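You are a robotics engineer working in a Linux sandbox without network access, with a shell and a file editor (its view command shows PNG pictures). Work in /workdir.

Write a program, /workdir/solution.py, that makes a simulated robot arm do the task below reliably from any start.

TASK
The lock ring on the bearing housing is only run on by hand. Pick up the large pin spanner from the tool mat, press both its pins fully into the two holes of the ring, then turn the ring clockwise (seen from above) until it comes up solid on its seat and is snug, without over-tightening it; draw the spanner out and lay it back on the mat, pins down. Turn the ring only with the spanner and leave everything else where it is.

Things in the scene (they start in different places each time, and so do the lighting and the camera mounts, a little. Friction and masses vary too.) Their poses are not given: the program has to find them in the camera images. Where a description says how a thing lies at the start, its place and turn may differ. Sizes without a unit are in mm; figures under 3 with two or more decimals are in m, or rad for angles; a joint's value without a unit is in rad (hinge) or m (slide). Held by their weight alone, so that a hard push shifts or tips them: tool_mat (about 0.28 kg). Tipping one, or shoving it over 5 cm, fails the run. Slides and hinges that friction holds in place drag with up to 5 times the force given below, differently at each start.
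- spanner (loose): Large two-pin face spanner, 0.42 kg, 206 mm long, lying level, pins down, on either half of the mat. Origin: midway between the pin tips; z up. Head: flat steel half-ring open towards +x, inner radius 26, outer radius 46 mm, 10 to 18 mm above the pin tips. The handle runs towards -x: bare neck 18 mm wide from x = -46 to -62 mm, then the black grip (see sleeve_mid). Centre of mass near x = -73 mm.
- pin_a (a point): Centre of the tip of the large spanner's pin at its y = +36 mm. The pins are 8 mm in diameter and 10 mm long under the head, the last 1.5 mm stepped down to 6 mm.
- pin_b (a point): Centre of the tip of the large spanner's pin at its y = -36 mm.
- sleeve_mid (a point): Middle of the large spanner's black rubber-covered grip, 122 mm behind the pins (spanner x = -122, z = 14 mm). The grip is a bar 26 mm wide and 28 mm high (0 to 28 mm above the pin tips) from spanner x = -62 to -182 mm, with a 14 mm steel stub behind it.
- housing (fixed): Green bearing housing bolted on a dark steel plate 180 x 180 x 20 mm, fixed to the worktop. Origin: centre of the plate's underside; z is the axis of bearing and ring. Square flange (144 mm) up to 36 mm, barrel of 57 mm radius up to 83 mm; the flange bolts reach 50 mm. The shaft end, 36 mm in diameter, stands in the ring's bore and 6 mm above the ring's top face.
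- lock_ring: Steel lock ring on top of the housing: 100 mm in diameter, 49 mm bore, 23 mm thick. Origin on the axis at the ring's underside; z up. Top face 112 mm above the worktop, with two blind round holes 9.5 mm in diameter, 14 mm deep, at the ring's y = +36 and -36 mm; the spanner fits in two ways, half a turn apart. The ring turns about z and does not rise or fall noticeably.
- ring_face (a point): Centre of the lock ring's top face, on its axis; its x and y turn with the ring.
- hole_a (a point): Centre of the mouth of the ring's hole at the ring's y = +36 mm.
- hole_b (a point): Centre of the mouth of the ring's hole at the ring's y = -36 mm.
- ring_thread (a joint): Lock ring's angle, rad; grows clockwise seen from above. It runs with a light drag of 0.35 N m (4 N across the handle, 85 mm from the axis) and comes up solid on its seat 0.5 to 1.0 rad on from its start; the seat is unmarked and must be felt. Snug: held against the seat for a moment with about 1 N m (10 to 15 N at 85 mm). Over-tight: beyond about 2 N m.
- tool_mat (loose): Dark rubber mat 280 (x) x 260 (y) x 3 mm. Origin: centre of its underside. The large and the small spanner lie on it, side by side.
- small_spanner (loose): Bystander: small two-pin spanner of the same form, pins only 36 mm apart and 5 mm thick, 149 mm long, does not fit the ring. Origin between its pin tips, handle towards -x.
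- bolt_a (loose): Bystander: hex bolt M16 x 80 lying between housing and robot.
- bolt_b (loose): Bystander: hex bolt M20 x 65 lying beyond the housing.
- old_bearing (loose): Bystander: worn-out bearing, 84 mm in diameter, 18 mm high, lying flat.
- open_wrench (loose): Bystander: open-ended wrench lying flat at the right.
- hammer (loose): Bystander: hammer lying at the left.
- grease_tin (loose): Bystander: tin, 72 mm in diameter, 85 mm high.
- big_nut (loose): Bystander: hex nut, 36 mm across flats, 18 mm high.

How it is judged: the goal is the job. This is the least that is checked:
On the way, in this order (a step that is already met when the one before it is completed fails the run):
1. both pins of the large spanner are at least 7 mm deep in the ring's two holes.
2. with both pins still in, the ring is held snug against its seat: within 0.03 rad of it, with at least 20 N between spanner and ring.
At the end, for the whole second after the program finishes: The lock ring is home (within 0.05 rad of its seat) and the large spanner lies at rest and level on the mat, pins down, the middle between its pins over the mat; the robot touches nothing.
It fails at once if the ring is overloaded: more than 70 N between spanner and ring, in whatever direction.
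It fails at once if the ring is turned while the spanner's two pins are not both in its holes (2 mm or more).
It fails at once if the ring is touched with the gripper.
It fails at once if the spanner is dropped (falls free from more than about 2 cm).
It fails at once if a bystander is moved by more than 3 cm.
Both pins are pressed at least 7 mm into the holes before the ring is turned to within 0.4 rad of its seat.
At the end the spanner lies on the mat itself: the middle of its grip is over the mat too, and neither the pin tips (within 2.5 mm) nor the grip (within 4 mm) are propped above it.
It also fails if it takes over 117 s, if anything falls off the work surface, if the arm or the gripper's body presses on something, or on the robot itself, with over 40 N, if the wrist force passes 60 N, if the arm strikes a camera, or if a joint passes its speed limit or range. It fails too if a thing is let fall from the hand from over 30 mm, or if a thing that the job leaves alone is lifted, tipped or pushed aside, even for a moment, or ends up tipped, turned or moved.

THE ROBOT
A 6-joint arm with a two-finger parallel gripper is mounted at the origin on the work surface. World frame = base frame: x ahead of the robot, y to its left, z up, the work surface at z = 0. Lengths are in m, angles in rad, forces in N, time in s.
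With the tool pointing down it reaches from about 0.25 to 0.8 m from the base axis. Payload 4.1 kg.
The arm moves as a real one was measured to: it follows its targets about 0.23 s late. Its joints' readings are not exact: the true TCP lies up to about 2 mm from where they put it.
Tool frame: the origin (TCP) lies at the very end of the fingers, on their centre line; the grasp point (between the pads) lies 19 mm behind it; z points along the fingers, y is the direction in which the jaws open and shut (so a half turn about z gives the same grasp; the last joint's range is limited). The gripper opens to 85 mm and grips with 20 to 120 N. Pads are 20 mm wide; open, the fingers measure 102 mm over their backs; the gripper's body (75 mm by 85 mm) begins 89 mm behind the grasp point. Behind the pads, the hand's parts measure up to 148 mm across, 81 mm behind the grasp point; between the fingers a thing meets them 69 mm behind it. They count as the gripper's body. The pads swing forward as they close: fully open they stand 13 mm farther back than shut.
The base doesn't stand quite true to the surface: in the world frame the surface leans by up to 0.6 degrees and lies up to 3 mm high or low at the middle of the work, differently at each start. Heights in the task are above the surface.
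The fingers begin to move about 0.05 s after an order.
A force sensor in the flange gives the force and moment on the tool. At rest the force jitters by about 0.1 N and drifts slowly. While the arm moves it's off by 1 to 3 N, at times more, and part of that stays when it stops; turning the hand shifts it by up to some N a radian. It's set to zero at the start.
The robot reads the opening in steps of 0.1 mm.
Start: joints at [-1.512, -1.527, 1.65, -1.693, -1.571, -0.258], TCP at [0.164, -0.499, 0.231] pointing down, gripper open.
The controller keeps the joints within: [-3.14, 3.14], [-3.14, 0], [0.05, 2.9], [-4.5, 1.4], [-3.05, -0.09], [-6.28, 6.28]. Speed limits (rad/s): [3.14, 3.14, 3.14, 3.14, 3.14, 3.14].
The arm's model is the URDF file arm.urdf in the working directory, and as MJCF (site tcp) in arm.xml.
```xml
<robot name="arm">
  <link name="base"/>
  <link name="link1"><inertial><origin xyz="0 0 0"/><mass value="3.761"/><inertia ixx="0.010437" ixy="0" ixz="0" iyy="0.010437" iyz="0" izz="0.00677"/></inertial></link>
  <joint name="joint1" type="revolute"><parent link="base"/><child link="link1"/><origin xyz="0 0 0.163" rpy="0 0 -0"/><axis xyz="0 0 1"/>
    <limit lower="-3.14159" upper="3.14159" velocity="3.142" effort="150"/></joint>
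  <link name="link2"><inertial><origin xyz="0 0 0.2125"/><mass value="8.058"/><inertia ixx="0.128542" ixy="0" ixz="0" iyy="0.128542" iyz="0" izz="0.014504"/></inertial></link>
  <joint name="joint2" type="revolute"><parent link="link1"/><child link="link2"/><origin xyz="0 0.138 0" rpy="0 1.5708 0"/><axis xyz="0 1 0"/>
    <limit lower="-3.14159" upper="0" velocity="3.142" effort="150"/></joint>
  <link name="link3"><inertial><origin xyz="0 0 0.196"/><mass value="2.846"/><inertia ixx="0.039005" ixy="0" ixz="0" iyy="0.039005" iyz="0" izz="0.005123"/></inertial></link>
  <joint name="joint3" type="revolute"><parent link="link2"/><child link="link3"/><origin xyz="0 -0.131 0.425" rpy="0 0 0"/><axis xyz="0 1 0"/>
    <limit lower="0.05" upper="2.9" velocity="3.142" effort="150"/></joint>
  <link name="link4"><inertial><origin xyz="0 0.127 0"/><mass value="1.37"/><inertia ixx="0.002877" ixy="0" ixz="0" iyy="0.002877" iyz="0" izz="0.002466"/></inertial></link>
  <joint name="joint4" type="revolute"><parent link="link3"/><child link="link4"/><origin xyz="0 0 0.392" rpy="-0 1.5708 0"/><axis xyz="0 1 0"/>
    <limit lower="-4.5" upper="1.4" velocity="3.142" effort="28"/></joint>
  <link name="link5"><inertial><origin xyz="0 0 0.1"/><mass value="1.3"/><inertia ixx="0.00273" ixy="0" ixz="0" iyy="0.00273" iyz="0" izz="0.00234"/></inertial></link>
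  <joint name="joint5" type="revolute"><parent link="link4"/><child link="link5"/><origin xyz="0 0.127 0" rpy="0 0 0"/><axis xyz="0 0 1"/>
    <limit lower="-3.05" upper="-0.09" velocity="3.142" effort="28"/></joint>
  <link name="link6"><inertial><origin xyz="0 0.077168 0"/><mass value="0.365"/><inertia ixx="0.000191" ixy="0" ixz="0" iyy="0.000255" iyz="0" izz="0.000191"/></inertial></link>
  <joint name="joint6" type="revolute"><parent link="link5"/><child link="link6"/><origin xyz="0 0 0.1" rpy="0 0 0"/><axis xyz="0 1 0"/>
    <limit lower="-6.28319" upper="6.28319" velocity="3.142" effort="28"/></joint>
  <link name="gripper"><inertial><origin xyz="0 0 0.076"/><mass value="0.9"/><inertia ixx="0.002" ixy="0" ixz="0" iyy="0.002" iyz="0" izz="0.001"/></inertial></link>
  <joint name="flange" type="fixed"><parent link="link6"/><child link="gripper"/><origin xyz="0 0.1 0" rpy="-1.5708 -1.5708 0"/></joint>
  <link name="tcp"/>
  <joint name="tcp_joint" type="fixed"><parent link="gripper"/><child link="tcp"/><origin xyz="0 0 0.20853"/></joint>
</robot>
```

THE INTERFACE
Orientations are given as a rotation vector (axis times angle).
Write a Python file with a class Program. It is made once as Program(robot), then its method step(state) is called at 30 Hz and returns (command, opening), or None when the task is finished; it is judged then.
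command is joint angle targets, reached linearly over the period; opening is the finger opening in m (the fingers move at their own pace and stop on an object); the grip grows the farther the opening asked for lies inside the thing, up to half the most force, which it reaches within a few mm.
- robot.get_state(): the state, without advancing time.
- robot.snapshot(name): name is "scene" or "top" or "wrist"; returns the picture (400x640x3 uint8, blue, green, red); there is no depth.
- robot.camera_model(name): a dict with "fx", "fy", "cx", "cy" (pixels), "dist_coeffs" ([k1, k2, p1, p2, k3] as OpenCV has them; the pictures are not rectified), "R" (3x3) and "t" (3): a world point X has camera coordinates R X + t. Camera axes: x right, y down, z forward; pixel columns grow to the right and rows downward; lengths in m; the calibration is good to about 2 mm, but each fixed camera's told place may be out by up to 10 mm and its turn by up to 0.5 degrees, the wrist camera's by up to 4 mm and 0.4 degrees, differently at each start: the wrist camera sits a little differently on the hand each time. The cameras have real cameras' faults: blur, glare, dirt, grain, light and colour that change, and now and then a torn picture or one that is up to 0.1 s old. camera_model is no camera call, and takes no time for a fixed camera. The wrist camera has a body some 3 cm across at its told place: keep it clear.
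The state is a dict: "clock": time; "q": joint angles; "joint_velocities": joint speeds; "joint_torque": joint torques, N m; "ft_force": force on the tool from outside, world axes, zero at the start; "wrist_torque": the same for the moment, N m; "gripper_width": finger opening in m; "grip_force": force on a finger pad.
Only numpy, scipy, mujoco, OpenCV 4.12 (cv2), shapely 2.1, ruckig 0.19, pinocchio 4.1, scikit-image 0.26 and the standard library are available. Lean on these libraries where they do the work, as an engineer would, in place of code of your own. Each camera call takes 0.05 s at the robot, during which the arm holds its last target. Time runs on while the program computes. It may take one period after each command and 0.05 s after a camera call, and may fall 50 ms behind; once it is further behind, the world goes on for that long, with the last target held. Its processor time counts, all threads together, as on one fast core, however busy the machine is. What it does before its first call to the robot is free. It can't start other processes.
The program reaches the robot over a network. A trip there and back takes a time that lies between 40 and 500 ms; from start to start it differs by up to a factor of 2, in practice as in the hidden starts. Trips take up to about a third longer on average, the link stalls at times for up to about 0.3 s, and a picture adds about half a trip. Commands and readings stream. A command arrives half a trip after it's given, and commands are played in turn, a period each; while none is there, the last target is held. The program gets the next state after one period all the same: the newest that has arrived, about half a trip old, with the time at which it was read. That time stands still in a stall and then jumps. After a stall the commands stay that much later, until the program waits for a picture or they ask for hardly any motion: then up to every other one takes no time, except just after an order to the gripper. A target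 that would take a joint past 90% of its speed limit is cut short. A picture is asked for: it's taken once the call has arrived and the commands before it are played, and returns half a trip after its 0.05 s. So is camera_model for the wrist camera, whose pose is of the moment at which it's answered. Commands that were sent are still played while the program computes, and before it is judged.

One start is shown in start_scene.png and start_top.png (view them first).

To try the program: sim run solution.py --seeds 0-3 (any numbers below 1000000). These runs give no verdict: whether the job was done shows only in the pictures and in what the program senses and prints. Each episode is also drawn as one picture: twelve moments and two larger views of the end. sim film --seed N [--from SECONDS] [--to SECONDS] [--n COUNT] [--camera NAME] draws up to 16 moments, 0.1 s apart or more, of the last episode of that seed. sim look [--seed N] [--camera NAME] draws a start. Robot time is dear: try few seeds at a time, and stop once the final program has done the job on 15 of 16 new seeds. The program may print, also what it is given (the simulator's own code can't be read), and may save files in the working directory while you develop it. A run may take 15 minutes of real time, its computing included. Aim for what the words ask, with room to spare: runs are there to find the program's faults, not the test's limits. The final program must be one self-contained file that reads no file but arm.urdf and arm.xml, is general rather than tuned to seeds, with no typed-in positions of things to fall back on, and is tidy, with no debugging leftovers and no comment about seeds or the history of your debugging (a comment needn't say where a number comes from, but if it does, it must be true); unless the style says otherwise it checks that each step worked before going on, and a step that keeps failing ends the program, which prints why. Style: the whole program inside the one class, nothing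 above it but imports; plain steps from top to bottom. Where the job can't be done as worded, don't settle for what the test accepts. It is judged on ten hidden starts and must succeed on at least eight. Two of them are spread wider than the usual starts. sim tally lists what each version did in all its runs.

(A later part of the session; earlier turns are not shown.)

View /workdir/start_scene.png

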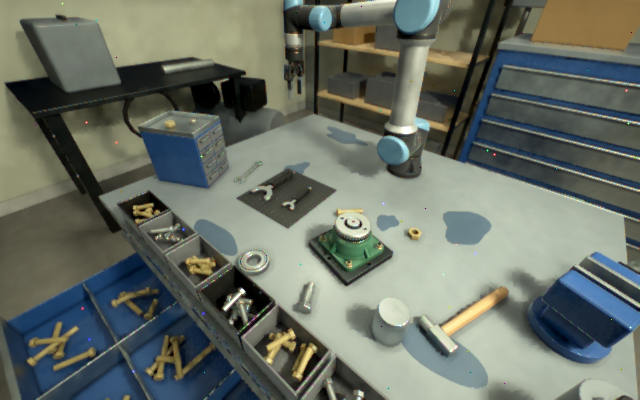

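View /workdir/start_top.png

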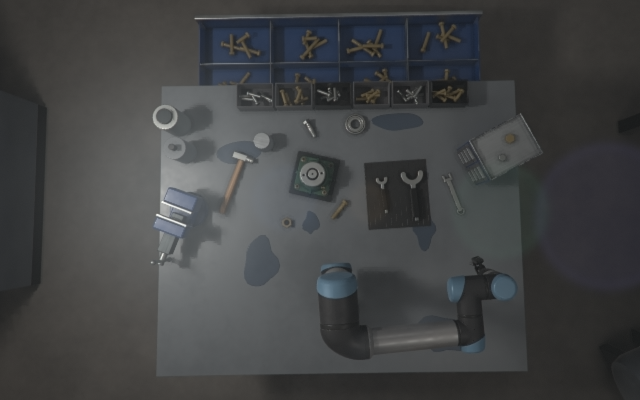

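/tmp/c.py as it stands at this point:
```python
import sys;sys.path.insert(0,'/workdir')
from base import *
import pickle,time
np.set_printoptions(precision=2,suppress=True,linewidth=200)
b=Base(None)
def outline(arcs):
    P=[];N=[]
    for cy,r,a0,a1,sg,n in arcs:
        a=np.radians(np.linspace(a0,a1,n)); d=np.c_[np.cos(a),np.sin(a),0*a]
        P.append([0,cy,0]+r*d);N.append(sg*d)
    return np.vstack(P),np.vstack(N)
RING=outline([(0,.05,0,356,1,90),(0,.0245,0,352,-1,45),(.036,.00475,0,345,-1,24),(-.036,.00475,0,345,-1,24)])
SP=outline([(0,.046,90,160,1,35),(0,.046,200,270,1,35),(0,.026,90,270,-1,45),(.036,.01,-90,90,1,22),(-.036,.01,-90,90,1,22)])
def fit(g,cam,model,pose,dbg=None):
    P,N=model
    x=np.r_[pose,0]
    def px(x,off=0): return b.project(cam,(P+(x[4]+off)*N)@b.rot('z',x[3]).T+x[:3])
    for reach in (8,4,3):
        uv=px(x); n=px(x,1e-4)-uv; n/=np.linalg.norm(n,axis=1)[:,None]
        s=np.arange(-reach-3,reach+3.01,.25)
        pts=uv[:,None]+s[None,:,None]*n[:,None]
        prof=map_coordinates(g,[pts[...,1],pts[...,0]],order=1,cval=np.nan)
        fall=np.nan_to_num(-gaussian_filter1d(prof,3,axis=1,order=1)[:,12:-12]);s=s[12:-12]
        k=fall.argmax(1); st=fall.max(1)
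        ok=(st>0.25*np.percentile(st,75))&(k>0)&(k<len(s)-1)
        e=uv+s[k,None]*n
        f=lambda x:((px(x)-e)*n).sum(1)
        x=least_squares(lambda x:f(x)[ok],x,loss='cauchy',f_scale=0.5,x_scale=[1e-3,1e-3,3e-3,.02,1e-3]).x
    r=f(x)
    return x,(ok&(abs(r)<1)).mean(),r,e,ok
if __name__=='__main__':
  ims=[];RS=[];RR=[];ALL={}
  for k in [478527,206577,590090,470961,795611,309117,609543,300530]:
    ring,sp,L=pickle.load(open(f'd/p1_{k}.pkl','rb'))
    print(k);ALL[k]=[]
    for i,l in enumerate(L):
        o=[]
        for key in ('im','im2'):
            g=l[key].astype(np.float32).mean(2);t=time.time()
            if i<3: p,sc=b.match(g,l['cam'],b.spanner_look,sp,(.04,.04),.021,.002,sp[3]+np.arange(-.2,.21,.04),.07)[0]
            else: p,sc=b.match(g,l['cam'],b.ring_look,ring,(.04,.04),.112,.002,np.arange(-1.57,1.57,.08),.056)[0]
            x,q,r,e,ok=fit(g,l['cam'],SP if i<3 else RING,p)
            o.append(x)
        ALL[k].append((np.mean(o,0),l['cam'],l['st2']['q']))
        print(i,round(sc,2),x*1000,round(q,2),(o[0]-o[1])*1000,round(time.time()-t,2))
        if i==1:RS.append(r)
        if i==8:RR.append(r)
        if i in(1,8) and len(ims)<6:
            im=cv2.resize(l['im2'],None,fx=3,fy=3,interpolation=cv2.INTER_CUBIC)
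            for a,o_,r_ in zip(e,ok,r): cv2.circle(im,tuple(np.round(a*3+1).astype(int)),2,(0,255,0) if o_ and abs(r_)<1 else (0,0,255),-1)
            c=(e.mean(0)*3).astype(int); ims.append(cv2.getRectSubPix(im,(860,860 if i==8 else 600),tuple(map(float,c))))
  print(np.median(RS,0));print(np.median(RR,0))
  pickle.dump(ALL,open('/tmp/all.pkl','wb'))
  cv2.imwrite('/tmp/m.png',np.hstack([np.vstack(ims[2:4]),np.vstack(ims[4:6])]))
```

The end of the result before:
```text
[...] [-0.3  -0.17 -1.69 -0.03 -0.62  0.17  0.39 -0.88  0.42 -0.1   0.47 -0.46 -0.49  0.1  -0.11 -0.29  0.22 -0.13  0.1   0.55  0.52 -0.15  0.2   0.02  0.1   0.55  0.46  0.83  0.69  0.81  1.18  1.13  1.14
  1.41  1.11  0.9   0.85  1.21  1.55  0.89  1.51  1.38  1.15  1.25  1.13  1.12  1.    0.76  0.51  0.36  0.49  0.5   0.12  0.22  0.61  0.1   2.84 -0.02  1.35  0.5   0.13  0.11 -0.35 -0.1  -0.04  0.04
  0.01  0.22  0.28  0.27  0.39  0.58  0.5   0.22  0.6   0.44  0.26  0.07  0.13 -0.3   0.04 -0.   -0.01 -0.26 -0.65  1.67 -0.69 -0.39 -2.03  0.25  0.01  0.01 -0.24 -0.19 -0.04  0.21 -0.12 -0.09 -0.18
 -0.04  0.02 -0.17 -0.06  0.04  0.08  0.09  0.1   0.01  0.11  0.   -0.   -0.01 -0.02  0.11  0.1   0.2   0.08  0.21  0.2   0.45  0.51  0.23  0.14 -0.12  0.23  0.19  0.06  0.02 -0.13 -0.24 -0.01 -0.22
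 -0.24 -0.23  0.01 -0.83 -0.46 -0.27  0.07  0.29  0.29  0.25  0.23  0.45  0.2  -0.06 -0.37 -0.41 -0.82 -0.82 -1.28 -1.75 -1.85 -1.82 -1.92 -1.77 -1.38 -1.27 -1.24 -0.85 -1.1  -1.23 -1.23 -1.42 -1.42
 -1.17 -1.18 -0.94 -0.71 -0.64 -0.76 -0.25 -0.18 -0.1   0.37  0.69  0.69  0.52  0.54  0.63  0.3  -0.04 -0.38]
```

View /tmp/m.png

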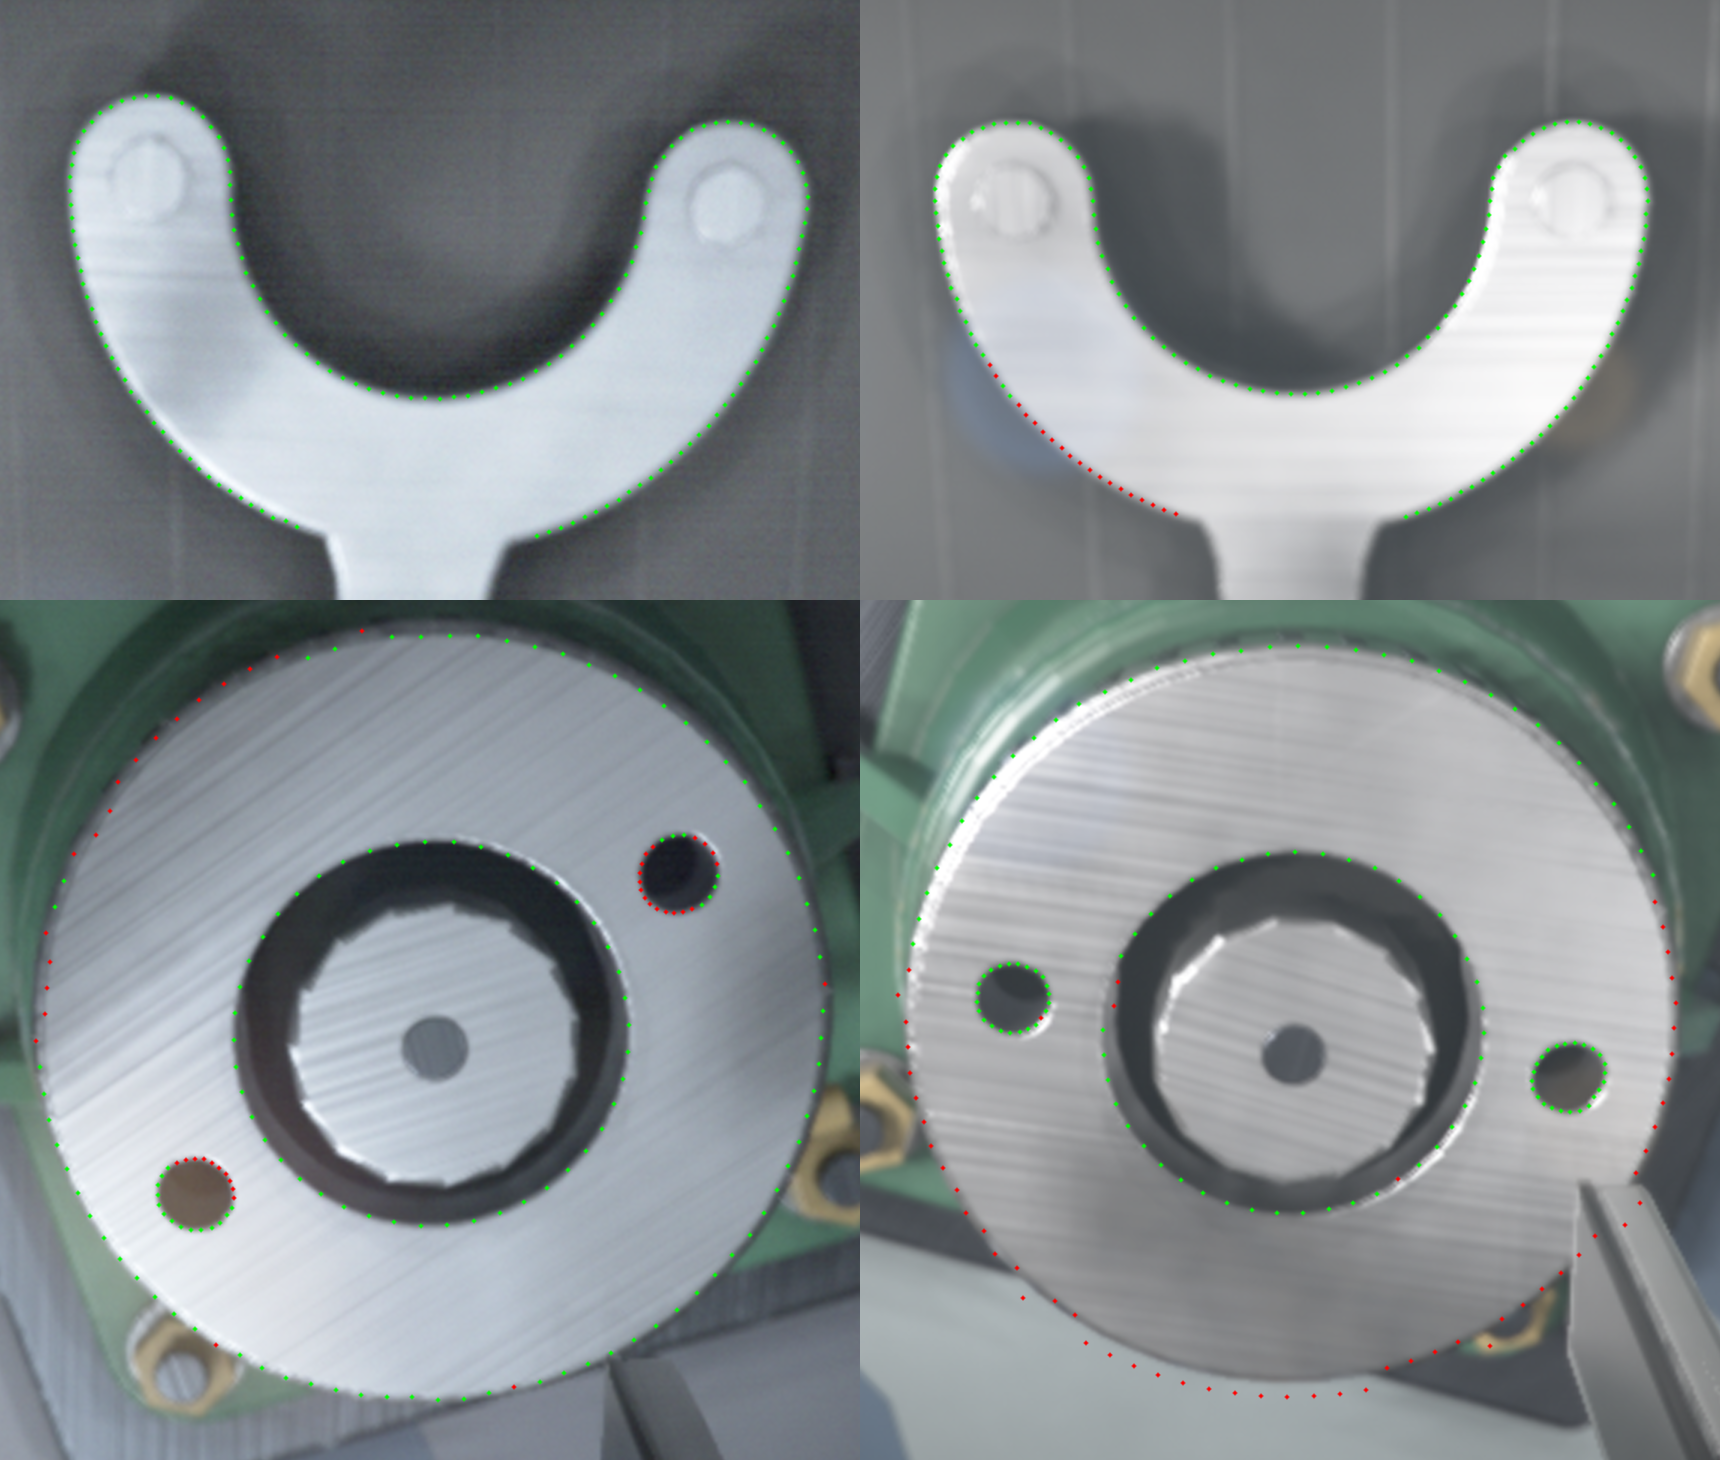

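```bash
cd /workdir; python - <<'E'
s=open('/tmp/c.py').read()
s=s.replace("P=[];N=[]","P=[];N=[];G=[]").replace("for cy,r,a0,a1,sg,n in","for cy,r,a0,a1,sg,n,gr in").replace("N.append(sg*d)","N.append(sg*d);G+=[gr]*n").replace("return np.vstack(P),np.vstack(N)","return np.vstack(P),np.vstack(N),np.array(G)")
import re
s=re.sub(r"RING=outline.*","RING=outline([(0,.025,0,352,-1,30,1),(.036,.00475,0,348,-1,30,0),(-.036,.00475,0,348,-1,30,0)])",s)
s=re.sub(r"SP=outline.*","SP=outline([(0,.046,90,160,1,35,0),(0,.046,200,270,1,35,0),(0,.026,90,270,-1,45,0),(.036,.01,-90,90,1,22,0),(-.036,.01,-90,90,1,22,0)])",s)
s=s.replace("P,N=model","P,N,G=model").replace("x=np.r_[pose,0]","x=np.r_[pose,np.zeros(G.max()+1)]").replace("(x[4]+off)*N","(x[4+G,None]+off)*N").replace("x_scale=[1e-3,1e-3,3e-3,.02,1e-3]","x_scale='jac'")
s=s.replace("        print(i,round","        if i>2:print(i,round")
open('/tmp/c.py','w').write(s)
E
python /tmp/c.py; cat > /tmp/d.py <<'E'
import sys;sys.path.insert(0,'/tmp')
from c import *
A=pickle.load(open('/tmp/all.pkl','rb'))
for k,V in A.items():
  for idx in ([3,4,5,6,7,8],[3,4,5,8],[3,4,6,8]):
    W=[V[i] for i in idx]
    def f(x):
        r=[]
        for p,c,q in W:
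            pc=c['R']@p[:3]+c['t']
            r.append((Rotation.from_rotvec(x[3:6]).apply(pc)+x[:3]-(c['R']@x[6:]+c['t']))/[2e-4,2e-4,6e-4])
        return np.r_[np.ravel(r),x[:3]/.002,x[3:6]/.004]
    o=least_squares(f,np.r_[np.zeros(6),W[0][0][:3]]);x=o.x
    p,c,q=V[1];w=c['R'].T@(Rotation.from_rotvec(x[3:6]).apply(c['R']@p[:3]+c['t'])+x[:3]-c['t'])
    print(k,x*1000,'cost',round(o.cost,1),'spanner',w*1000,(w-p[:3])*1000)
E
python /tmp/d.py
```

```text
478527
3 0.75 [ 550.09  205.1   116.84 -300.62    0.35    0.83] 0.98 [ 0.02  0.11  0.01  0.28 -0.01  0.  ] 0.1
4 0.69 [ 549.34  204.13  116.38 -299.59    0.31    0.84] 1.0 [-0.01  0.04 -0.07  1.05 -0.   -0.01] 0.1
5 0.62 [ 550.11  205.46  116.52 -299.33    0.32    0.88] 0.99 [ 0.02  0.05  0.18 -0.69 -0.01 -0.01] 0.1
6 0.7 [ 551.    201.55  116.86 -302.27    0.16    0.67] 0.94 [-0.02  0.02  0.02  1.16  0.01  0.  ] 0.1
7 0.67 [ 551.9   207.46  117.18 -301.27    0.23    0.81] 1.0 [-0.02  0.03 -0.07 -0.83 -0.01 -0.  ] 0.1
8 0.69 [ 549.75  204.72  116.64 -299.43    0.16    0.66] 0.99 [-0.    0.02 -0.03  2.03  0.01  0.  ] 0.1
206577
3 0.84 [476.46  97.96 112.69 600.23   0.08   0.57] 1.0 [-0.12  0.28  0.05  0.53  0.01  0.01] 0.1
4 0.76 [475.47  97.26 113.3  602.14   0.01   0.54] 1.0 [ 0.    0.02 -0.07  0.27  0.01  0.  ] 0.1
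5 0.72 [477.16  98.68 112.11 600.26   0.16   0.68] 1.0 [ 0.02  0.01  0.15 -0.31 -0.    0.  ] 0.1
6 0.77 [474.29  93.76 113.   600.58   0.11   0.61] 1.0 [-0.03 -0.01 -0.15  0.9  -0.   -0.02] 0.1
7 0.73 [481.04  98.6  112.71 601.05   0.03   0.53] 1.0 [-0.02 -0.01  0.02 -0.61 -0.   -0.01] 0.1
8 0.76 [476.36  98.02 112.88 600.76   0.     0.52] 1.0 [-0.    0.01 -0.03  0.34 -0.01 -0.  ] 0.1
590090
3 0.72 [ 408.8   215.4   112.4  -148.66    0.18    0.71] 0.98 [0.02 0.2  0.14 0.14 0.02 0.05] 0.1
4 0.59 [ 407.68  215.49  111.52 -148.45    0.16    0.68] 1.0 [ 0.06 -0.02  0.07  0.59  0.01  0.01] 0.1
5 0.68 [ 408.81  215.83  112.54 -145.16   -0.03    0.51] 0.94 [ 0.06  0.08  0.3  -0.56  0.    0.01] 0.1
6 0.77 [ 409.85  211.85  111.8  -147.91   -0.02    0.46] 0.92 [-0.02  0.01  0.06  0.89 -0.01 -0.01] 0.1
7 0.67 [ 410.54  218.97  112.61 -148.7     0.08    0.62] 1.0 [-0.03  0.02 -0.03 -0.99 -0.01 -0.  ] 0.1
8 0.61 [ 408.4   215.69  112.6  -149.25    0.1     0.67] 0.96 [-0.02  0.01 -0.09  0.8   0.   -0.01] 0.1
470961
3 0.83 [484.01 158.58 111.01 450.12   0.14   0.64] 0.99 [ 0.01  0.23  0.05 -0.13  0.01  0.  ] 0.1
4 0.65 [483.07 157.88 110.39 453.13   0.24   0.73] 1.0 [ 0.02  0.   -0.    0.29 -0.    0.01] 0.1
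5 0.69 [484.68 159.8  111.98 449.39   0.12   0.75] 0.9 [ 0.03  0.04  0.17 -0.27  0.01  0.02] 0.1
6 0.83 [483.3  156.87 111.54 449.45   0.07   0.55] 1.0 [-0.04 -0.01 -0.06  1.34 -0.   -0.02] 0.1
7 0.74 [485.63 159.12 110.57 450.82   0.12   0.57] 0.99 [ 0.    0.01 -0.02 -0.51  0.    0.01] 0.11
8 0.81 [483.89 158.48 111.12 449.48   0.08   0.56] 0.99 [-0.01  0.01 -0.04  0.99  0.   -0.  ] 0.1
795611
3 0.85 [563.79 101.27 112.04 201.87   0.21   0.67] 1.0 [-0.13  1.21 -0.13  0.89  0.02 -0.01] 0.1
4 0.75 [562.61 101.52 110.76 204.54   0.13   0.56] 0.97 [ 0.07 -0.08  0.19  0.09  0.01  0.04] 0.11
5 0.78 [564.34 102.31 112.53 202.47   0.12   0.65] 1.0 [ 0.09  0.07  0.32 -1.06  0.02  0.04] 0.1
6 0.85 [562.8   98.69 112.2  201.76   0.09   0.54] 1.0 [-0.02  0.01  0.02  0.93 -0.01  0.01] 0.1
7 0.85 [566.46 102.63 111.76 203.39   0.1    0.62] 0.99 [-0.01  0.03 -0.09 -0.97  0.01 -0.01] 0.1
8 0.81 [563.59 101.6  112.02 201.5    0.11   0.58] 1.0 [-0.02  0.02 -0.03  1.49  0.01  0.01] 0.1
309117
3 0.82 [598.71 163.01 110.56 273.39   0.12   0.62] 1.0 [ 0.05  0.17 -0.01  0.47 -0.01 -0.01] 0.1
4 0.77 [597.25 163.12 108.33 275.49   0.02   0.43] 1.0 [ 0.01  0.01  0.02 -0.    0.02  0.  ] 0.1
5 0.7 [599.21 164.42 112.65 274.84   0.16   0.76] 1.0 [-0.03 -0.05  0.03 -0.36  0.    0.  ] 0.1
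6 0.79 [599.06 162.98 111.35 275.21   0.1    0.64] 1.0 [-0.03 -0.01 -0.06  1.11 -0.    0.01] 0.1
7 0.76 [597.81 164.2  109.94 274.84   0.03   0.46] 1.0 [-0.03  0.04 -0.09 -1.07  0.   -0.02] 0.1
8 0.76 [598.09 163.2  110.9  273.63   0.07   0.6 ] 1.0 [ 0.02 -0.    0.03  0.83  0.01  0.  ] 0.1
609543
3 0.81 [591.54 153.48 111.68 -58.14   0.14   0.59] 1.0 [ 0.12  0.97 -0.11 -0.3  -0.    0.01] 0.1
4 0.75 [590.57 153.77 112.19 -56.74   0.07   0.57] 1.0 [ 0.03 -0.    0.06  0.02  0.    0.01] 0.1
5 0.75 [591.84 152.75 110.83 -57.13   0.16   0.71] 1.0 [ 0.03  0.02  0.15 -0.05 -0.    0.  ] 0.1
6 0.76 [589.4  148.5  111.47 -58.47   0.09   0.54] 1.0 [-0.02 -0.01 -0.02  0.48 -0.    0.  ] 0.1
7 0.74 [596.18 154.46 111.53 -59.62   0.07   0.55] 1.0 [-0.01  0.    0.04 -0.91  0.    0.01] 0.1
8 0.73 [591.24 153.35 111.8  -58.24   0.05   0.54] 1.0 [-0.03  0.01 -0.1   0.94 -0.01 -0.01] 0.1
300530
3 0.8 [460.16 207.59 106.91  33.52   0.16   0.67] 1.0 [-0.01  0.09  0.01 -0.33 -0.01 -0.02] 0.1
4 0.7 [458.79 208.86 104.28  34.21   0.12   0.62] 0.99 [0.02 0.   0.01 0.43 0.01 0.01] 0.1
5 0.77 [460.76 208.64 109.02  34.93   0.08   0.7 ] 1.0 [ 0.04  0.04  0.3  -0.35  0.01  0.  ] 0.1
6 0.79 [462.42 204.68 107.33  35.25   0.12   0.58] 1.0 [-0.08  0.05 -0.11  3.09 -0.01 -0.01] 0.1
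7 0.78 [461.35 212.29 106.19  34.73   0.14   0.63] 0.99 [ 0.01  0.01 -0.01 -0.02 -0.   -0.  ] 0.1
8 0.72 [459.87 208.17 106.97  33.26   0.07   0.57] 1.0 [ 0.    0.02  0.03  0.75  0.01 -0.  ] 0.1
[-0.02  0.13 -0.   -0.    0.12  0.    0.02 -0.1   0.14  0.14  0.11  0.14  0.14  0.14  0.01  0.01  0.01 -0.24  0.01  0.01 -0.11  0.01  0.22  0.1   0.01  0.35  0.11 -0.14  0.23  0.36  0.23  0.24  0.24
  0.37  0.28  0.01  0.03 -0.22 -0.11  0.01  0.01  0.01 -0.1   0.03  0.01 -0.1   0.02 -0.11  0.12 -0.21  0.01 -0.11 -0.11  0.    0.01  0.02  0.02  0.    0.02  0.01  0.02  0.02  0.    0.02 -0.22  0.01
  0.04 -0.09  0.03 -0.23 -0.01  0.01 -0.02 -0.13 -0.03 -0.24  0.23 -0.01  0.    0.22  0.12  0.24  0.24  0.    0.1   0.13  0.25  0.1  -0.   -0.01 -0.01  0.12 -0.03 -0.   -0.13 -0.13 -0.14 -0.01 -0.02
 -0.   -0.01 -0.01 -0.   -0.    0.22  0.12  0.1   0.1   0.12 -0.15 -0.27 -0.15 -0.27 -0.29 -0.05 -0.01  0.22 -0.01  0.14 -0.11  0.14  0.01 -0.1  -0.24 -0.58 -0.24 -0.21 -0.1   0.02  0.14  0.05  0.14
  0.05  0.14 -0.11  0.11 -0.02 -0.23  0.02  0.02  0.02  0.02  0.02  0.23  0.11  0.25  0.   -0.01 -0.02 -0.26 -0.39 -0.66 -0.17 -0.15 -0.18 -0.15 -0.15 -0.02 -0.05]
[ 0.05 -0.01 -0.02 -0.13  0.01  0.04  0.02 -0.01 -0.    0.23  0.   -0.02 -0.03 -0.12 -0.   -0.    0.02  0.03  0.13  0.24 -0.01 -0.13 -0.16 -0.09 -0.1  -0.12 -0.12 -0.1   0.01  0.    0.03  0.   -0.01
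  0.01  0.11 -0.02 -0.02 -0.04 -0.04 -0.03  0.11 -0.05 -0.06 -0.03 -0.03 -0.04 -0.04  0.1   0.01  0.1   0.05 -0.14  0.03  0.02 -0.01  0.01  0.04  0.05 -0.02 -0.1   0.04 -0.26 -0.09 -0.04 -0.02 -0.04
 -0.26 -0.   -0.    0.    0.13  0.13  0.12 -0.04 -0.25 -0.01  0.05  0.02  0.26  0.04  0.02 -0.1  -0.21 -0.22 -0.03  0.27  0.26  0.26  0.02  0.11]
478527 [ -0.21  -4.09   0.81  -0.84   2.93   0.27 553.34 204.25 114.98] cost 6.7 spanner [ 524.99 -320.13   20.82] [ 3.56 -0.12 -1.83]
478527 [ -0.1   -0.49   1.77  -1.92   3.02   0.26 549.32 204.12 114.97] cost 4.5 spanner [ 521.06 -320.65   20.88] [-0.38 -0.64 -1.76]
478527 [ -0.2   -4.14   0.98  -0.53   3.03   0.16 553.34 204.27 114.62] cost 5.3 spanner [ 525.07 -320.15   20.63] [ 3.64 -0.14 -2.02]
206577 [  3.56  -3.28   0.88  -0.29   1.66  -0.2  479.21  93.98 111.12] cost 15.2 spanner [ 664.08 -219.26   18.24] [ 2.87 -3.93 -1.69]
206577 [  2.9   -0.48   1.71  -1.51   1.77   0.01 475.95  94.61 111.13] cost 13.5 spanner [ 660.86 -218.63   18.2 ] [-0.34 -3.3  -1.73]
206577 [  3.35  -3.3    0.88   0.07   1.89   0.16 479.06  94.16 110.86] cost 7.9 spanner [ 664.17 -219.11   18.23] [ 2.96 -3.78 -1.7 ]
590090 [  0.66  -4.61  -0.48  -1.83  -1.46  -0.04 412.49 215.28 111.68] cost 10.5 spanner [ 552.26 -285.66   16.8 ] [ 4.09 -0.73 -0.71]
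590090 [  0.36  -0.24   0.86  -3.03  -1.03  -0.03 407.64 215.44 111.68] cost 6.9 spanner [ 547.45 -284.97   16.72] [-0.72 -0.04 -0.78]
590090 [  0.59  -4.52  -0.35  -1.36  -0.92  -0.03 412.38 215.23 111.31] cost 7.6 spanner [ 552.24 -285.72   16.67] [ 4.07 -0.79 -0.83]
470961 [  0.98  -1.84   1.76  -0.01   1.59  -0.43 485.17 157.11 108.95] cost 14.1 spanner [ 529.85 -234.78   16.75] [ 1.41 -1.2  -2.2 ]
470961 [ -0.14  -0.6    2.15  -0.08   1.57  -0.52 483.88 158.25 108.96] cost 11.8 spanner [ 528.43 -233.78   16.7 ] [-0.01 -0.2  -2.24]
470961 [  0.85  -2.01   1.74  -0.44   1.88  -0.33 485.05 157.19 108.67] cost 6.0 spanner [ 529.92 -234.7    16.72] [ 1.48 -1.13 -2.22]
795611 [  1.58  -2.5    0.5    0.2    2.06  -0.26 565.89  99.46 110.75] cost 17.9 spanner [ 627.52 -130.59   19.58] [ 1.86 -2.46 -1.17]
795611 [ -0.31  -0.31   1.1   -0.07   1.86  -0.24 563.55 101.43 110.75] cost 13.3 spanner [ 625.62 -128.23   19.6 ] [-0.05 -0.1  -1.16]
795611 [  1.47  -2.84   0.78  -0.19   2.4   -0.24 565.82  99.58 110.02] cost 8.5 spanner [ 627.69 -130.59   19.23] [ 2.02 -2.46 -1.53]
309117 [ -0.46  -2.19   1.39  -4.4   -1.05   0.22 598.85 163.83 109.06] cost 22.2 spanner [ 574.27 -224.61   19.82] [ 0.89  0.46 -1.8 ]
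309117 [ -1.92  -0.53   1.9   -4.68  -1.42  -0.44 597.08 165.41 109.06] cost 17.6 spanner [ 573.02 -222.59   19.79] [-0.36  2.48 -1.84]
309117 [ -0.54  -2.31   1.42  -4.46  -0.74   0.17 598.75 163.86 108.7 ] cost 11.5 spanner [ 574.36 -224.64   19.77] [ 0.98  0.43 -1.86]
609543 [  2.62  -3.56  -2.03  -2.09   5.38   0.06 594.72 149.35 112.76] cost 13.4 spanner [ 555.2  -364.9    19.58] [ 3.49 -3.87  1.09]
609543 [  1.67   0.24  -0.85  -3.36   5.11   0.13 590.44 150.41 112.76] cost 10.2 spanner [ 550.93 -363.88   19.49] [-0.78 -2.86  1.  ]
609543 [  2.7   -3.88  -1.35  -1.66   5.39   0.09 594.81 149.46 111.78] cost 8.1 spanner [ 555.43 -364.97   18.83] [ 3.71 -3.95  0.34]
300530 [  0.44  -4.34  -1.36  -0.45  -4.43  -1.67 464.31 208.72 106.99] cost 25.7 spanner [ 533.45 -220.29   16.69] [4.22 1.53 0.13]
300530 [ -1.68   0.02  -0.05  -1.74  -4.39  -0.98 459.44 210.84 106.99] cost 17.5 spanner [ 528.28 -219.22   16.62] [-0.95  2.61  0.06]
300530 [  0.2   -4.31  -1.54  -0.65  -3.74  -0.79 464.06 208.72 106.79] cost 14.3 spanner [ 533.41 -220.27   16.88] [4.18 1.56 0.32]
```

```bash
cd /workdir; cat > solution.py <<'E'
import cv2
import mujoco
import numpy as np
from scipy.ndimage import gaussian_filter1d, map_coordinates
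from scipy.optimize import least_squares
from scipy.spatial.transform import Rotation


class Program:
    """Snugs the lock ring with the large pin spanner."""

    DT = 1 / 30
    UP = np.array([0.0, 0.0, 1.0])
    RING_TOP = 0.112
    HEAD_TOP = 0.018
    MAT_TOP = 0.003
    PIN_Y = 0.036
    PIN_LENGTH = 0.010
    GRASP = np.array([-0.078, 0.0, -0.013])

    class Failed(Exception):
        pass

    def __init__(self, robot):
        cv2.setNumThreads(1)
        self.robot = robot
        self.model = mujoco.MjModel.from_xml_path("arm.xml")
        self.data = mujoco.MjData(self.model)
        self.state = robot.get_state()
        self.q = np.array(self.state["q"])
        self.opening = 0.085
        self.readings = []
        self.zero = np.zeros(6)
        self.job = self.run()

    def step(self, state):
        self.state = state
        self.readings.append(np.r_[state["ft_force"], state["wrist_torque"]])
        try:
            next(self.job)
        except StopIteration:
            return None
        except self.Failed as reason:
            print("Gave up:", reason)
            return None
        return self.q.copy(), self.opening

    def run(self):
        self.read_mount()
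        cam = self.robot.camera_model("top")
        img = self.picture("top")
        ring = self.match(img, cam, self.ring_look, (0.55, 0, self.RING_TOP), (0.3, 0.55), 0.004, np.arange(-1.57, 1.57, 0.4), 0.09)[0]
        sp = self.match(img, cam, self.spanner_look, (0.55, 0, 0.021), (0.3, 0.55), 0.004, np.arange(-1.5, 1.5, 0.1), 0.2)[0]
        views = []
        for k in range(4):
            R = self.down(ring[3] * (k > 0) - 0.9 * (k == 1)) @ self.rot("x", 0.4 * (k == 2))
            yield from self.aim(ring[:3], R, [0.32, 0.26, 0.27, 0.23][k])
            img, cam = yield from self.wrist_view()
            ring = self.match(img, cam, self.ring_look, ring, (0.04, 0.04), 0.002, np.arange(-1.57, 1.57, 0.08), 0.056)[0]
            ring, share = self.fit(img, cam, self.ring_edges(), ring)
            print("ring", ring.round(4), share)
            views.append((ring, cam))
        self.calibrate(views)
        ring, share = self.fit(img, self.wrist_camera(), self.ring_edges(), self.match(img, self.wrist_camera(), self.ring_look, ring, (0.02, 0.02), 0.002, [ring[3]], 0.056)[0])
        print("ring", ring.round(4), share)
        yield from self.shift(0.04 * self.UP)
        yield from self.aim(sp[:3] + self.rot("z", sp[3]) @ [-0.04, 0, 0], self.down(sp[3]), 0.36)
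        self.opening = 0.06
        for k in range(2):
            img, cam = yield from self.wrist_view()
            sp = self.match(img, cam, self.spanner_look, sp, (0.04, 0.04), 0.002, sp[3] + np.arange(-0.2, 0.21, 0.04), 0.07)[0]
            sp, share = self.fit(img, cam, self.spanner_edges(), sp)
            print("spanner", sp.round(4), share)
            grasp = sp[:3] + self.rot("z", sp[3]) @ self.GRASP
            yield from self.move(grasp + self.UP * [0.04, 0][k], self.down(sp[3]), [0.25, 0.05][k])
        yield from self.wait(0.6)
        self.tare()
        self.mark("close")
        for self.opening in np.linspace(0.06, 0.01, 25):
            yield
        yield from self.wait(0.4)
        img, cam = yield from self.wrist_view()
        lay, share = self.fit(img, cam, self.spanner_edges(), sp)
        print("closed", lay.round(4), share, self.state["gripper_width"], self.state["grip_force"], self.wrench().round(2))
        self.mark("lift")
        yield from self.shift(0.015 * self.UP, 0.03)
        img, cam = yield from self.wrist_view()
        held, share = self.fit(img, cam, self.spanner_edges(), lay + [0, 0, 0.015, 0])
        print("held", held.round(4), share, self.wrench().round(2))
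        p, R = self.fk(self.q)
        Rs = self.rot("z", held[3])
        self.hold = Rs.T @ (p - held[:3] + self.HEAD_TOP * self.UP), Rs.T @ R
        yield from self.move(*self.holding(np.r_[held[:2], ring[2] + 0.04, held[3]]))
        yield from self.move(*self.holding(ring + [0, 0, 0.04, 0]))
        yield from self.move(*self.holding(ring + [0, 0, 0.004, 0]), 0.06)
        yield from self.wait(0.8)
        self.tare()
        self.mark("insert")
        pose = ring + [0, 0, 0.004, 0]
        while self.wrench()[2] < 4 and pose[2] > ring[2] - 0.014:
            pose[2] -= 0.002 * self.DT
            self.q = self.ik(*self.holding(pose))
            yield
        img, cam = yield from self.wrist_view()
        print("depth", ring[2] - pose[2], self.wrench().round(2))
        if ring[2] - pose[2] < 0.008:
            raise self.Failed("pins not in")
        pose[2] += 0.002
        yield from self.move(*self.holding(pose))
        yield from self.wait(0.8)
        self.mark("turn")
        while ring[3] - pose[3] < 1.15:
            w = self.wrench()
            torque = -(w[5] + np.cross(self.fk(self.state["q"])[0] - pose[:3], w[:3])[2])
            if torque > 1.1:
                break
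            pose[3] -= (0.1 if ring[3] - pose[3] < 0.45 else 0.025) * self.DT
            self.q = self.ik(*self.holding(pose))
            yield
        self.mark("hold")
        print("turned", ring[3] - pose[3])
        yield from self.wait(1.5)
        self.mark("back")
        for _ in range(45):
            pose[3] += 0.025 * self.DT
            self.q = self.ik(*self.holding(pose))
            yield
        yield from self.wait(1)
        self.mark("out")
        yield from self.shift(0.015 * self.UP, 0.008)
        yield from self.shift(0.035 * self.UP)
        self.mark("home")
        yield from self.move(*self.holding(np.r_[held[:2], ring[2] + 0.04, held[3]]))
        yield from self.move(p, R)
        img, cam = yield from self.wrist_view()
        held, share = self.fit(img, cam, self.spanner_edges(), held)
        print("held", held.round(4), share, self.wrench().round(2))
        self.tare()
        self.mark("place")
        yield from self.shift(-0.015 * self.UP, 0.005)
        yield from self.wait(0.8)
        self.mark("open")
        for self.opening in np.linspace(0.025, 0.06, 20):
            yield
        yield from self.wait(0.3)
        yield from self.shift(0.06 * self.UP)

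    def mark(self, name):
        pass

    def holding(self, pose):
        turn = self.rot("z", pose[3])
        return pose[:3] + turn @ self.hold[0], turn @ self.hold[1]

    def tare(self):
        self.zero = np.mean(self.readings[-6:], axis=0)

    def wrench(self):
        return np.mean(self.readings[-3:], axis=0) - self.zero

    @staticmethod
    def rot(axis, angle):
        return Rotation.from_euler(axis, angle).as_matrix()

    def down(self, yaw):
        return self.rot("z", yaw) @ np.diag([1.0, -1.0, -1.0])

    def fk(self, q):
        self.data.qpos[:] = q
        mujoco.mj_kinematics(self.model, self.data)
        return self.data.site_xpos[0].copy(), self.data.site_xmat[0].reshape(3, 3).copy()

    def ik(self, p, R):
        q = self.q.copy()
        jac = np.zeros((6, 6))
        for _ in range(20):
            p0, R0 = self.fk(q)
            error = np.r_[p - p0, Rotation.from_matrix(R @ R0.T).as_rotvec()]
            if np.abs(error).max() < 1e-6:
                return q
            mujoco.mj_comPos(self.model, self.data)
            mujoco.mj_jacSite(self.model, self.data, jac[:3], jac[3:], 0)
            q += np.linalg.solve(jac, error)
        raise self.Failed("a pose is out of the arm's reach")

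    def move(self, p, R, speed=0.25):
        p0, R0 = self.fk(self.q)
        turn = Rotation.from_matrix(R @ R0.T).as_rotvec()
        duration = 0.4 + max(np.linalg.norm(p - p0) / speed, np.linalg.norm(turn) / 0.9)
        for u in np.linspace(0, 1, int(duration / self.DT) + 1)[1:]:
            s = u**3 * (10 - 15 * u + 6 * u * u)
            self.q = self.ik(p0 + s * (p - p0), Rotation.from_rotvec(s * turn).as_matrix() @ R0)
            yield

    def shift(self, offset, speed=0.25):
        p, R = self.fk(self.q)
        yield from self.move(p + offset, R, speed)

    def wait(self, seconds):
        for _ in range(round(seconds / self.DT)):
            yield

    def read_mount(self):
        self.lens = self.robot.camera_model("wrist")
        p, R = self.fk(self.robot.get_state()["q"])
        self.mount = self.lens["R"] @ R, self.lens["R"] @ p + self.lens["t"]

    def wrist_camera(self):
        p, R = self.fk(self.robot.get_state()["q"])
        turn = self.mount[0] @ R.T
        return dict(self.lens, R=turn, t=self.mount[1] - turn @ p)

    def aim(self, point, R, distance):
        yield from self.move(point - R @ self.mount[0].T @ (distance * self.UP - self.mount[1]), R)

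    def picture(self, name):
        return self.robot.snapshot(name).astype(np.float32).mean(axis=2)

    def wrist_view(self):
        yield from self.wait(0.7)
        return self.picture("wrist"), self.wrist_camera()

    def calibrate(self, views):
        def residuals(x):
            turn = Rotation.from_rotvec(x[3:6])
            gaps = [turn.apply(cam["R"] @ pose[:3] + cam["t"]) + x[:3] - cam["R"] @ x[6:] - cam["t"] for pose, cam in views]
            return np.r_[np.ravel(np.divide(gaps, [2e-4, 2e-4, 6e-4])), x[:3] / 0.002, x[3:6] / 0.004]

        x = least_squares(residuals, np.r_[np.zeros(6), views[0][0][:3]]).x
        turn = Rotation.from_rotvec(x[3:6]).as_matrix()
        self.mount = turn @ self.mount[0], turn @ self.mount[1] + x[:3]

    @staticmethod
    def project(cam, points):
        local = points @ cam["R"].T + cam["t"]
        xy = local[..., :2] / local[..., 2:]
        r2 = (xy**2).sum(axis=-1, keepdims=True)
        k = cam["dist_coeffs"]
        return xy * (1 + r2 * (k[0] + r2 * (k[1] + r2 * k[4]))) * [cam["fx"], cam["fy"]] + [cam["cx"], cam["cy"]]

    def ring_look(self, x, y):
        r = np.hypot(x, y)
        steel = (r < 0.050) & ~((r > 0.018) & (r < 0.0245)) & (np.hypot(x, abs(y) - self.PIN_Y) > 0.00475)
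        return steel * 1.0, r < 0.085

    def spanner_look(self, x, y):
        r = np.hypot(x, y)
        head = (r > 0.026) & (r < 0.046) & (x < 0) | (np.hypot(x, abs(y) - self.PIN_Y) < 0.010)
        neck = (x > -0.062) & (x < -0.040) & (abs(y) < 0.009)
        grip = (x > -0.182) & (x < -0.062) & (abs(y) < 0.013)
        stub = (x > -0.196) & (x < -0.182) & (abs(y) < 0.008)
        return (head | neck | stub) - 0.2 * grip, (r < 0.06) | (x > -0.2) & (x < 0) & (abs(y) < 0.03)

    def ring_edges(self):
        return [(0, 0.025, 0, 348, -1, 30, 1), (self.PIN_Y, 0.00475, 0, 348, -1, 30, 0), (-self.PIN_Y, 0.00475, 0, 348, -1, 30, 0)]

    def spanner_edges(self):
        return [(0, 0.046, 90, 160, 1, 35, 0), (0, 0.046, 200, 270, 1, 35, 0), (0, 0.026, 90, 270, -1, 45, 0),
                (self.PIN_Y, 0.010, -90, 90, 1, 22, 0), (-self.PIN_Y, 0.010, -90, 90, 1, 22, 0)]

    def match(self, img, cam, look, centre, half, cell, yaws, size):
        n = int(size / cell)
        xs, ys = (centre[i] + np.arange(-half[i] - size, half[i] + size, cell) for i in range(2))
        grid = np.stack(np.broadcast_arrays(xs[:, None], ys[None], centre[2]), axis=-1)
        flat = cv2.remap(img, self.project(cam, grid).astype(np.float32), None, cv2.INTER_LINEAR, borderMode=cv2.BORDER_REPLICATE)
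        u, v = np.mgrid[-n:n + 1, -n:n + 1] * cell
        scores = []
        for yaw in yaws:
            c, s = np.cos(yaw), np.sin(yaw)
            template, mask = np.float32(look(c * u + s * v, c * v - s * u))
            scores.append(cv2.matchTemplate(flat, template, cv2.TM_CCOEFF_NORMED, mask=mask))
        scores = np.where(np.abs(scores) <= 1, scores, 0)
        k, i, j = np.unravel_index(scores.argmax(), scores.shape)
        return np.array([xs[i + n], ys[j + n], centre[2], yaws[k]]), scores[k, i, j]

    def fit(self, img, cam, arcs, pose):
        points, normals, groups = [], [], []
        for y, radius, first, last, outward, count, group in arcs:
            for a in np.radians(np.linspace(first, last, count)):
                ray = np.array([np.cos(a), np.sin(a), 0])
                points.append([0, y, 0] + radius * ray)
                normals.append(outward * ray)
                groups.append(group)
        points, normals, groups = np.array(points), np.array(normals), np.array(groups)

        def pixels(x, grow=0.0):
            return self.project(cam, (points + (x[4 + groups, None] + grow) * normals) @ self.rot("z", x[3]).T + x[:3])

        def gaps(x):
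            return ((pixels(x) - edge) * across).sum(axis=1)[found]

        x = np.r_[pose, np.zeros(groups.max() + 1)]
        for reach in (8, 4, 3):
            start = pixels(x)
            across = pixels(x, 1e-4) - start
            across /= np.linalg.norm(across, axis=1, keepdims=True)
            steps = np.arange(-reach - 3, reach + 3.01, 0.25)
            rays = start[:, None] + steps[:, None] * across[:, None]
            profile = map_coordinates(img, [rays[..., 1], rays[..., 0]], order=1, cval=np.nan)
            fall = np.nan_to_num(-gaussian_filter1d(profile, 3, axis=1, order=1))[:, 12:-12]
            best, strength = fall.argmax(axis=1), fall.max(axis=1)
            found = (strength > 0.25 * np.percentile(strength, 75)) & (best > 0) & (best < fall.shape[1] - 1)
            if found.mean() < 0.3:
                return pose, 0.0
            edge = start + steps[12 + best, None] * across
            x = least_squares(gaps, x, loss="cauchy", f_scale=0.5, x_scale="jac").x
        return x[:4], (abs(gaps(x)) < 1).sum() / len(points)
E
cat > wrap.txt <<'E'


import pickle
_P = Program
class Program(_P):
    def __init__(self, robot):
        self.L = dict(st=[], marks=[], ims=[])
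        super().__init__(robot)
        self.key = int(abs(robot.camera_model('top')['t'][0]) * 1e7)
        print('key', self.key)
    def mark(self, n):
        self.L['marks'].append((n, len(self.L['st'])))
    def picture(self, n):
        g = super().picture(n)
        self.L['ims'].append((n, len(self.L['st']), g.astype(np.uint8), self.wrist_camera() if n == 'wrist' else self.robot.camera_model(n), self.robot.get_state()['q']))
        return g
    def step(self, st):
        r = super().step(st)
        self.L['st'].append(dict(st, qc=self.q.copy(), zero=self.zero.copy()))
        self.L['hold'] = getattr(self, 'hold', None)
        if r is None or len(self.L['st']) % 90 == 0:
            pickle.dump(self.L, open(f'd/r_{self.key}.pkl', 'wb'))
        return r
E
cat solution.py wrap.txt > dev.py; sim run dev.py --seeds 0-2
```

```text
seed 0: stopped at 60.04 s: the force at the wrist passed 60 N (60.04 s, 0.85 s of it while the program computed)
  peaks (forces smoothed over 0.04 s; joint_speed as a share of its limit): {'wrist_N': 60.1, 'joint_speed': 0.42}
  printed:
    key 478527
    ring [ 0.5501  0.2051  0.1168 -0.3004] 0.9888888888888889
    ring [ 0.5527  0.2075  0.1172 -0.3024] 1.0
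    ring [ 0.5497  0.205   0.1168 -0.3003] 1.0
    ring [ 0.5501  0.2057  0.1169 -0.3009] 1.0
    ring [ 0.5472  0.2072  0.1194 -0.3012] 1.0
    spanner [ 0.5178 -0.3194  0.0251  0.1149] 1.0
    spanner [ 0.518  -0.3203  0.0248  0.1117] 1.0
    closed [ 0.5183 -0.3197  0.0252  0.1076] 0.8805031446540881 0.022199999999999998 58.883236069232225 [-2.43  1.19  9.56  0.44  0.67 -0.01]
    held [ 0.5179 -0.3191  0.0388  0.1083] 0.8805031446540881 [-0.18 -0.04 -4.26 -0.02  0.06  0.  ]
    depth 0.011800000000001545 [-3.92  0.15 12.65 -0.1   0.77 -0.11]
seed 1: ran (35.24 s, 0.78 s of it while the program computed)
  peaks (forces smoothed over 0.04 s; joint_speed as a share of its limit): {'wrist_N': 11.59, 'joint_speed': 0.45}
  printed:
    key 206577
    ring [0.4765 0.098  0.1126 0.6003] 1.0
    ring [0.4777 0.0987 0.1124 0.5993] 1.0
    ring [0.474  0.0952 0.1128 0.6044] 1.0
    ring [0.4746 0.0958 0.1126 0.6   ] 1.0
    ring [0.4699 0.0977 0.1132 0.6004] 1.0
    spanner [ 0.6581 -0.2112  0.0204 -0.0452] 1.0
    spanner [ 0.6589 -0.2109  0.02   -0.0417] 0.9622641509433962
    closed [ 0.6572 -0.2113  0.0151 -0.0386] 0.20125786163522014 0.0225 59.12381758913398 [-3.46  0.01  9.38 -0.13  0.93 -0.18]
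    held [ 0.6559 -0.2107  0.0298 -0.0434] 0.2389937106918239 [-0.3   0.17 -4.26 -0.01  0.06  0.  ]
    depth 0.006800000000001055 [-1.54 -0.21  6.73  0.25 -0.05  0.03]
    Gave up: pins not in
seed 2: stopped at 64.48 s: the force at the wrist passed 60 N (64.48 s, 0.78 s of it while the program computed)
  peaks (forces smoothed over 0.04 s; joint_speed as a share of its limit): {'wrist_N': 60.07, 'joint_speed': 0.44}
  printed:
    key 590090
    ring [ 0.4088  0.2154  0.1125 -0.1483] 0.9888888888888889
    ring [ 0.4108  0.2188  0.1126 -0.1484] 1.0
    ring [ 0.4079  0.216   0.1116 -0.1475] 1.0
    ring [ 0.4086  0.2161  0.1127 -0.1493] 0.9888888888888889
    ring [ 0.4045  0.2171  0.114  -0.1491] 0.9888888888888889
    spanner [ 0.5442 -0.285   0.0187 -0.1003] 0.9874213836477987
    spanner [ 0.5442 -0.2846  0.0188 -0.0998] 0.9245283018867925
    closed [ 0.5445 -0.2837  0.0193 -0.096 ] 0.8176100628930818 0.02235 59.09928993321955 [-2.54  1.02  9.3   0.42  0.78  0.07]
    held [ 0.5441 -0.2833  0.033  -0.0985] 0.8679245283018868 [ 0.17  0.08 -4.3   0.01  0.05  0.  ]
    depth 0.012600000000001624 [-1.006e+01 -2.330e+00  2.025e+01 -7.400e-01  2.300e+00  1.000e-02]
seed 0 drawn, picture: /workdir/pics/film_23_0.png
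seed 1 drawn, picture: /workdir/pics/film_23_1.png
seed 2 drawn, picture: /workdir/pics/film_23_2.png
3 run
```

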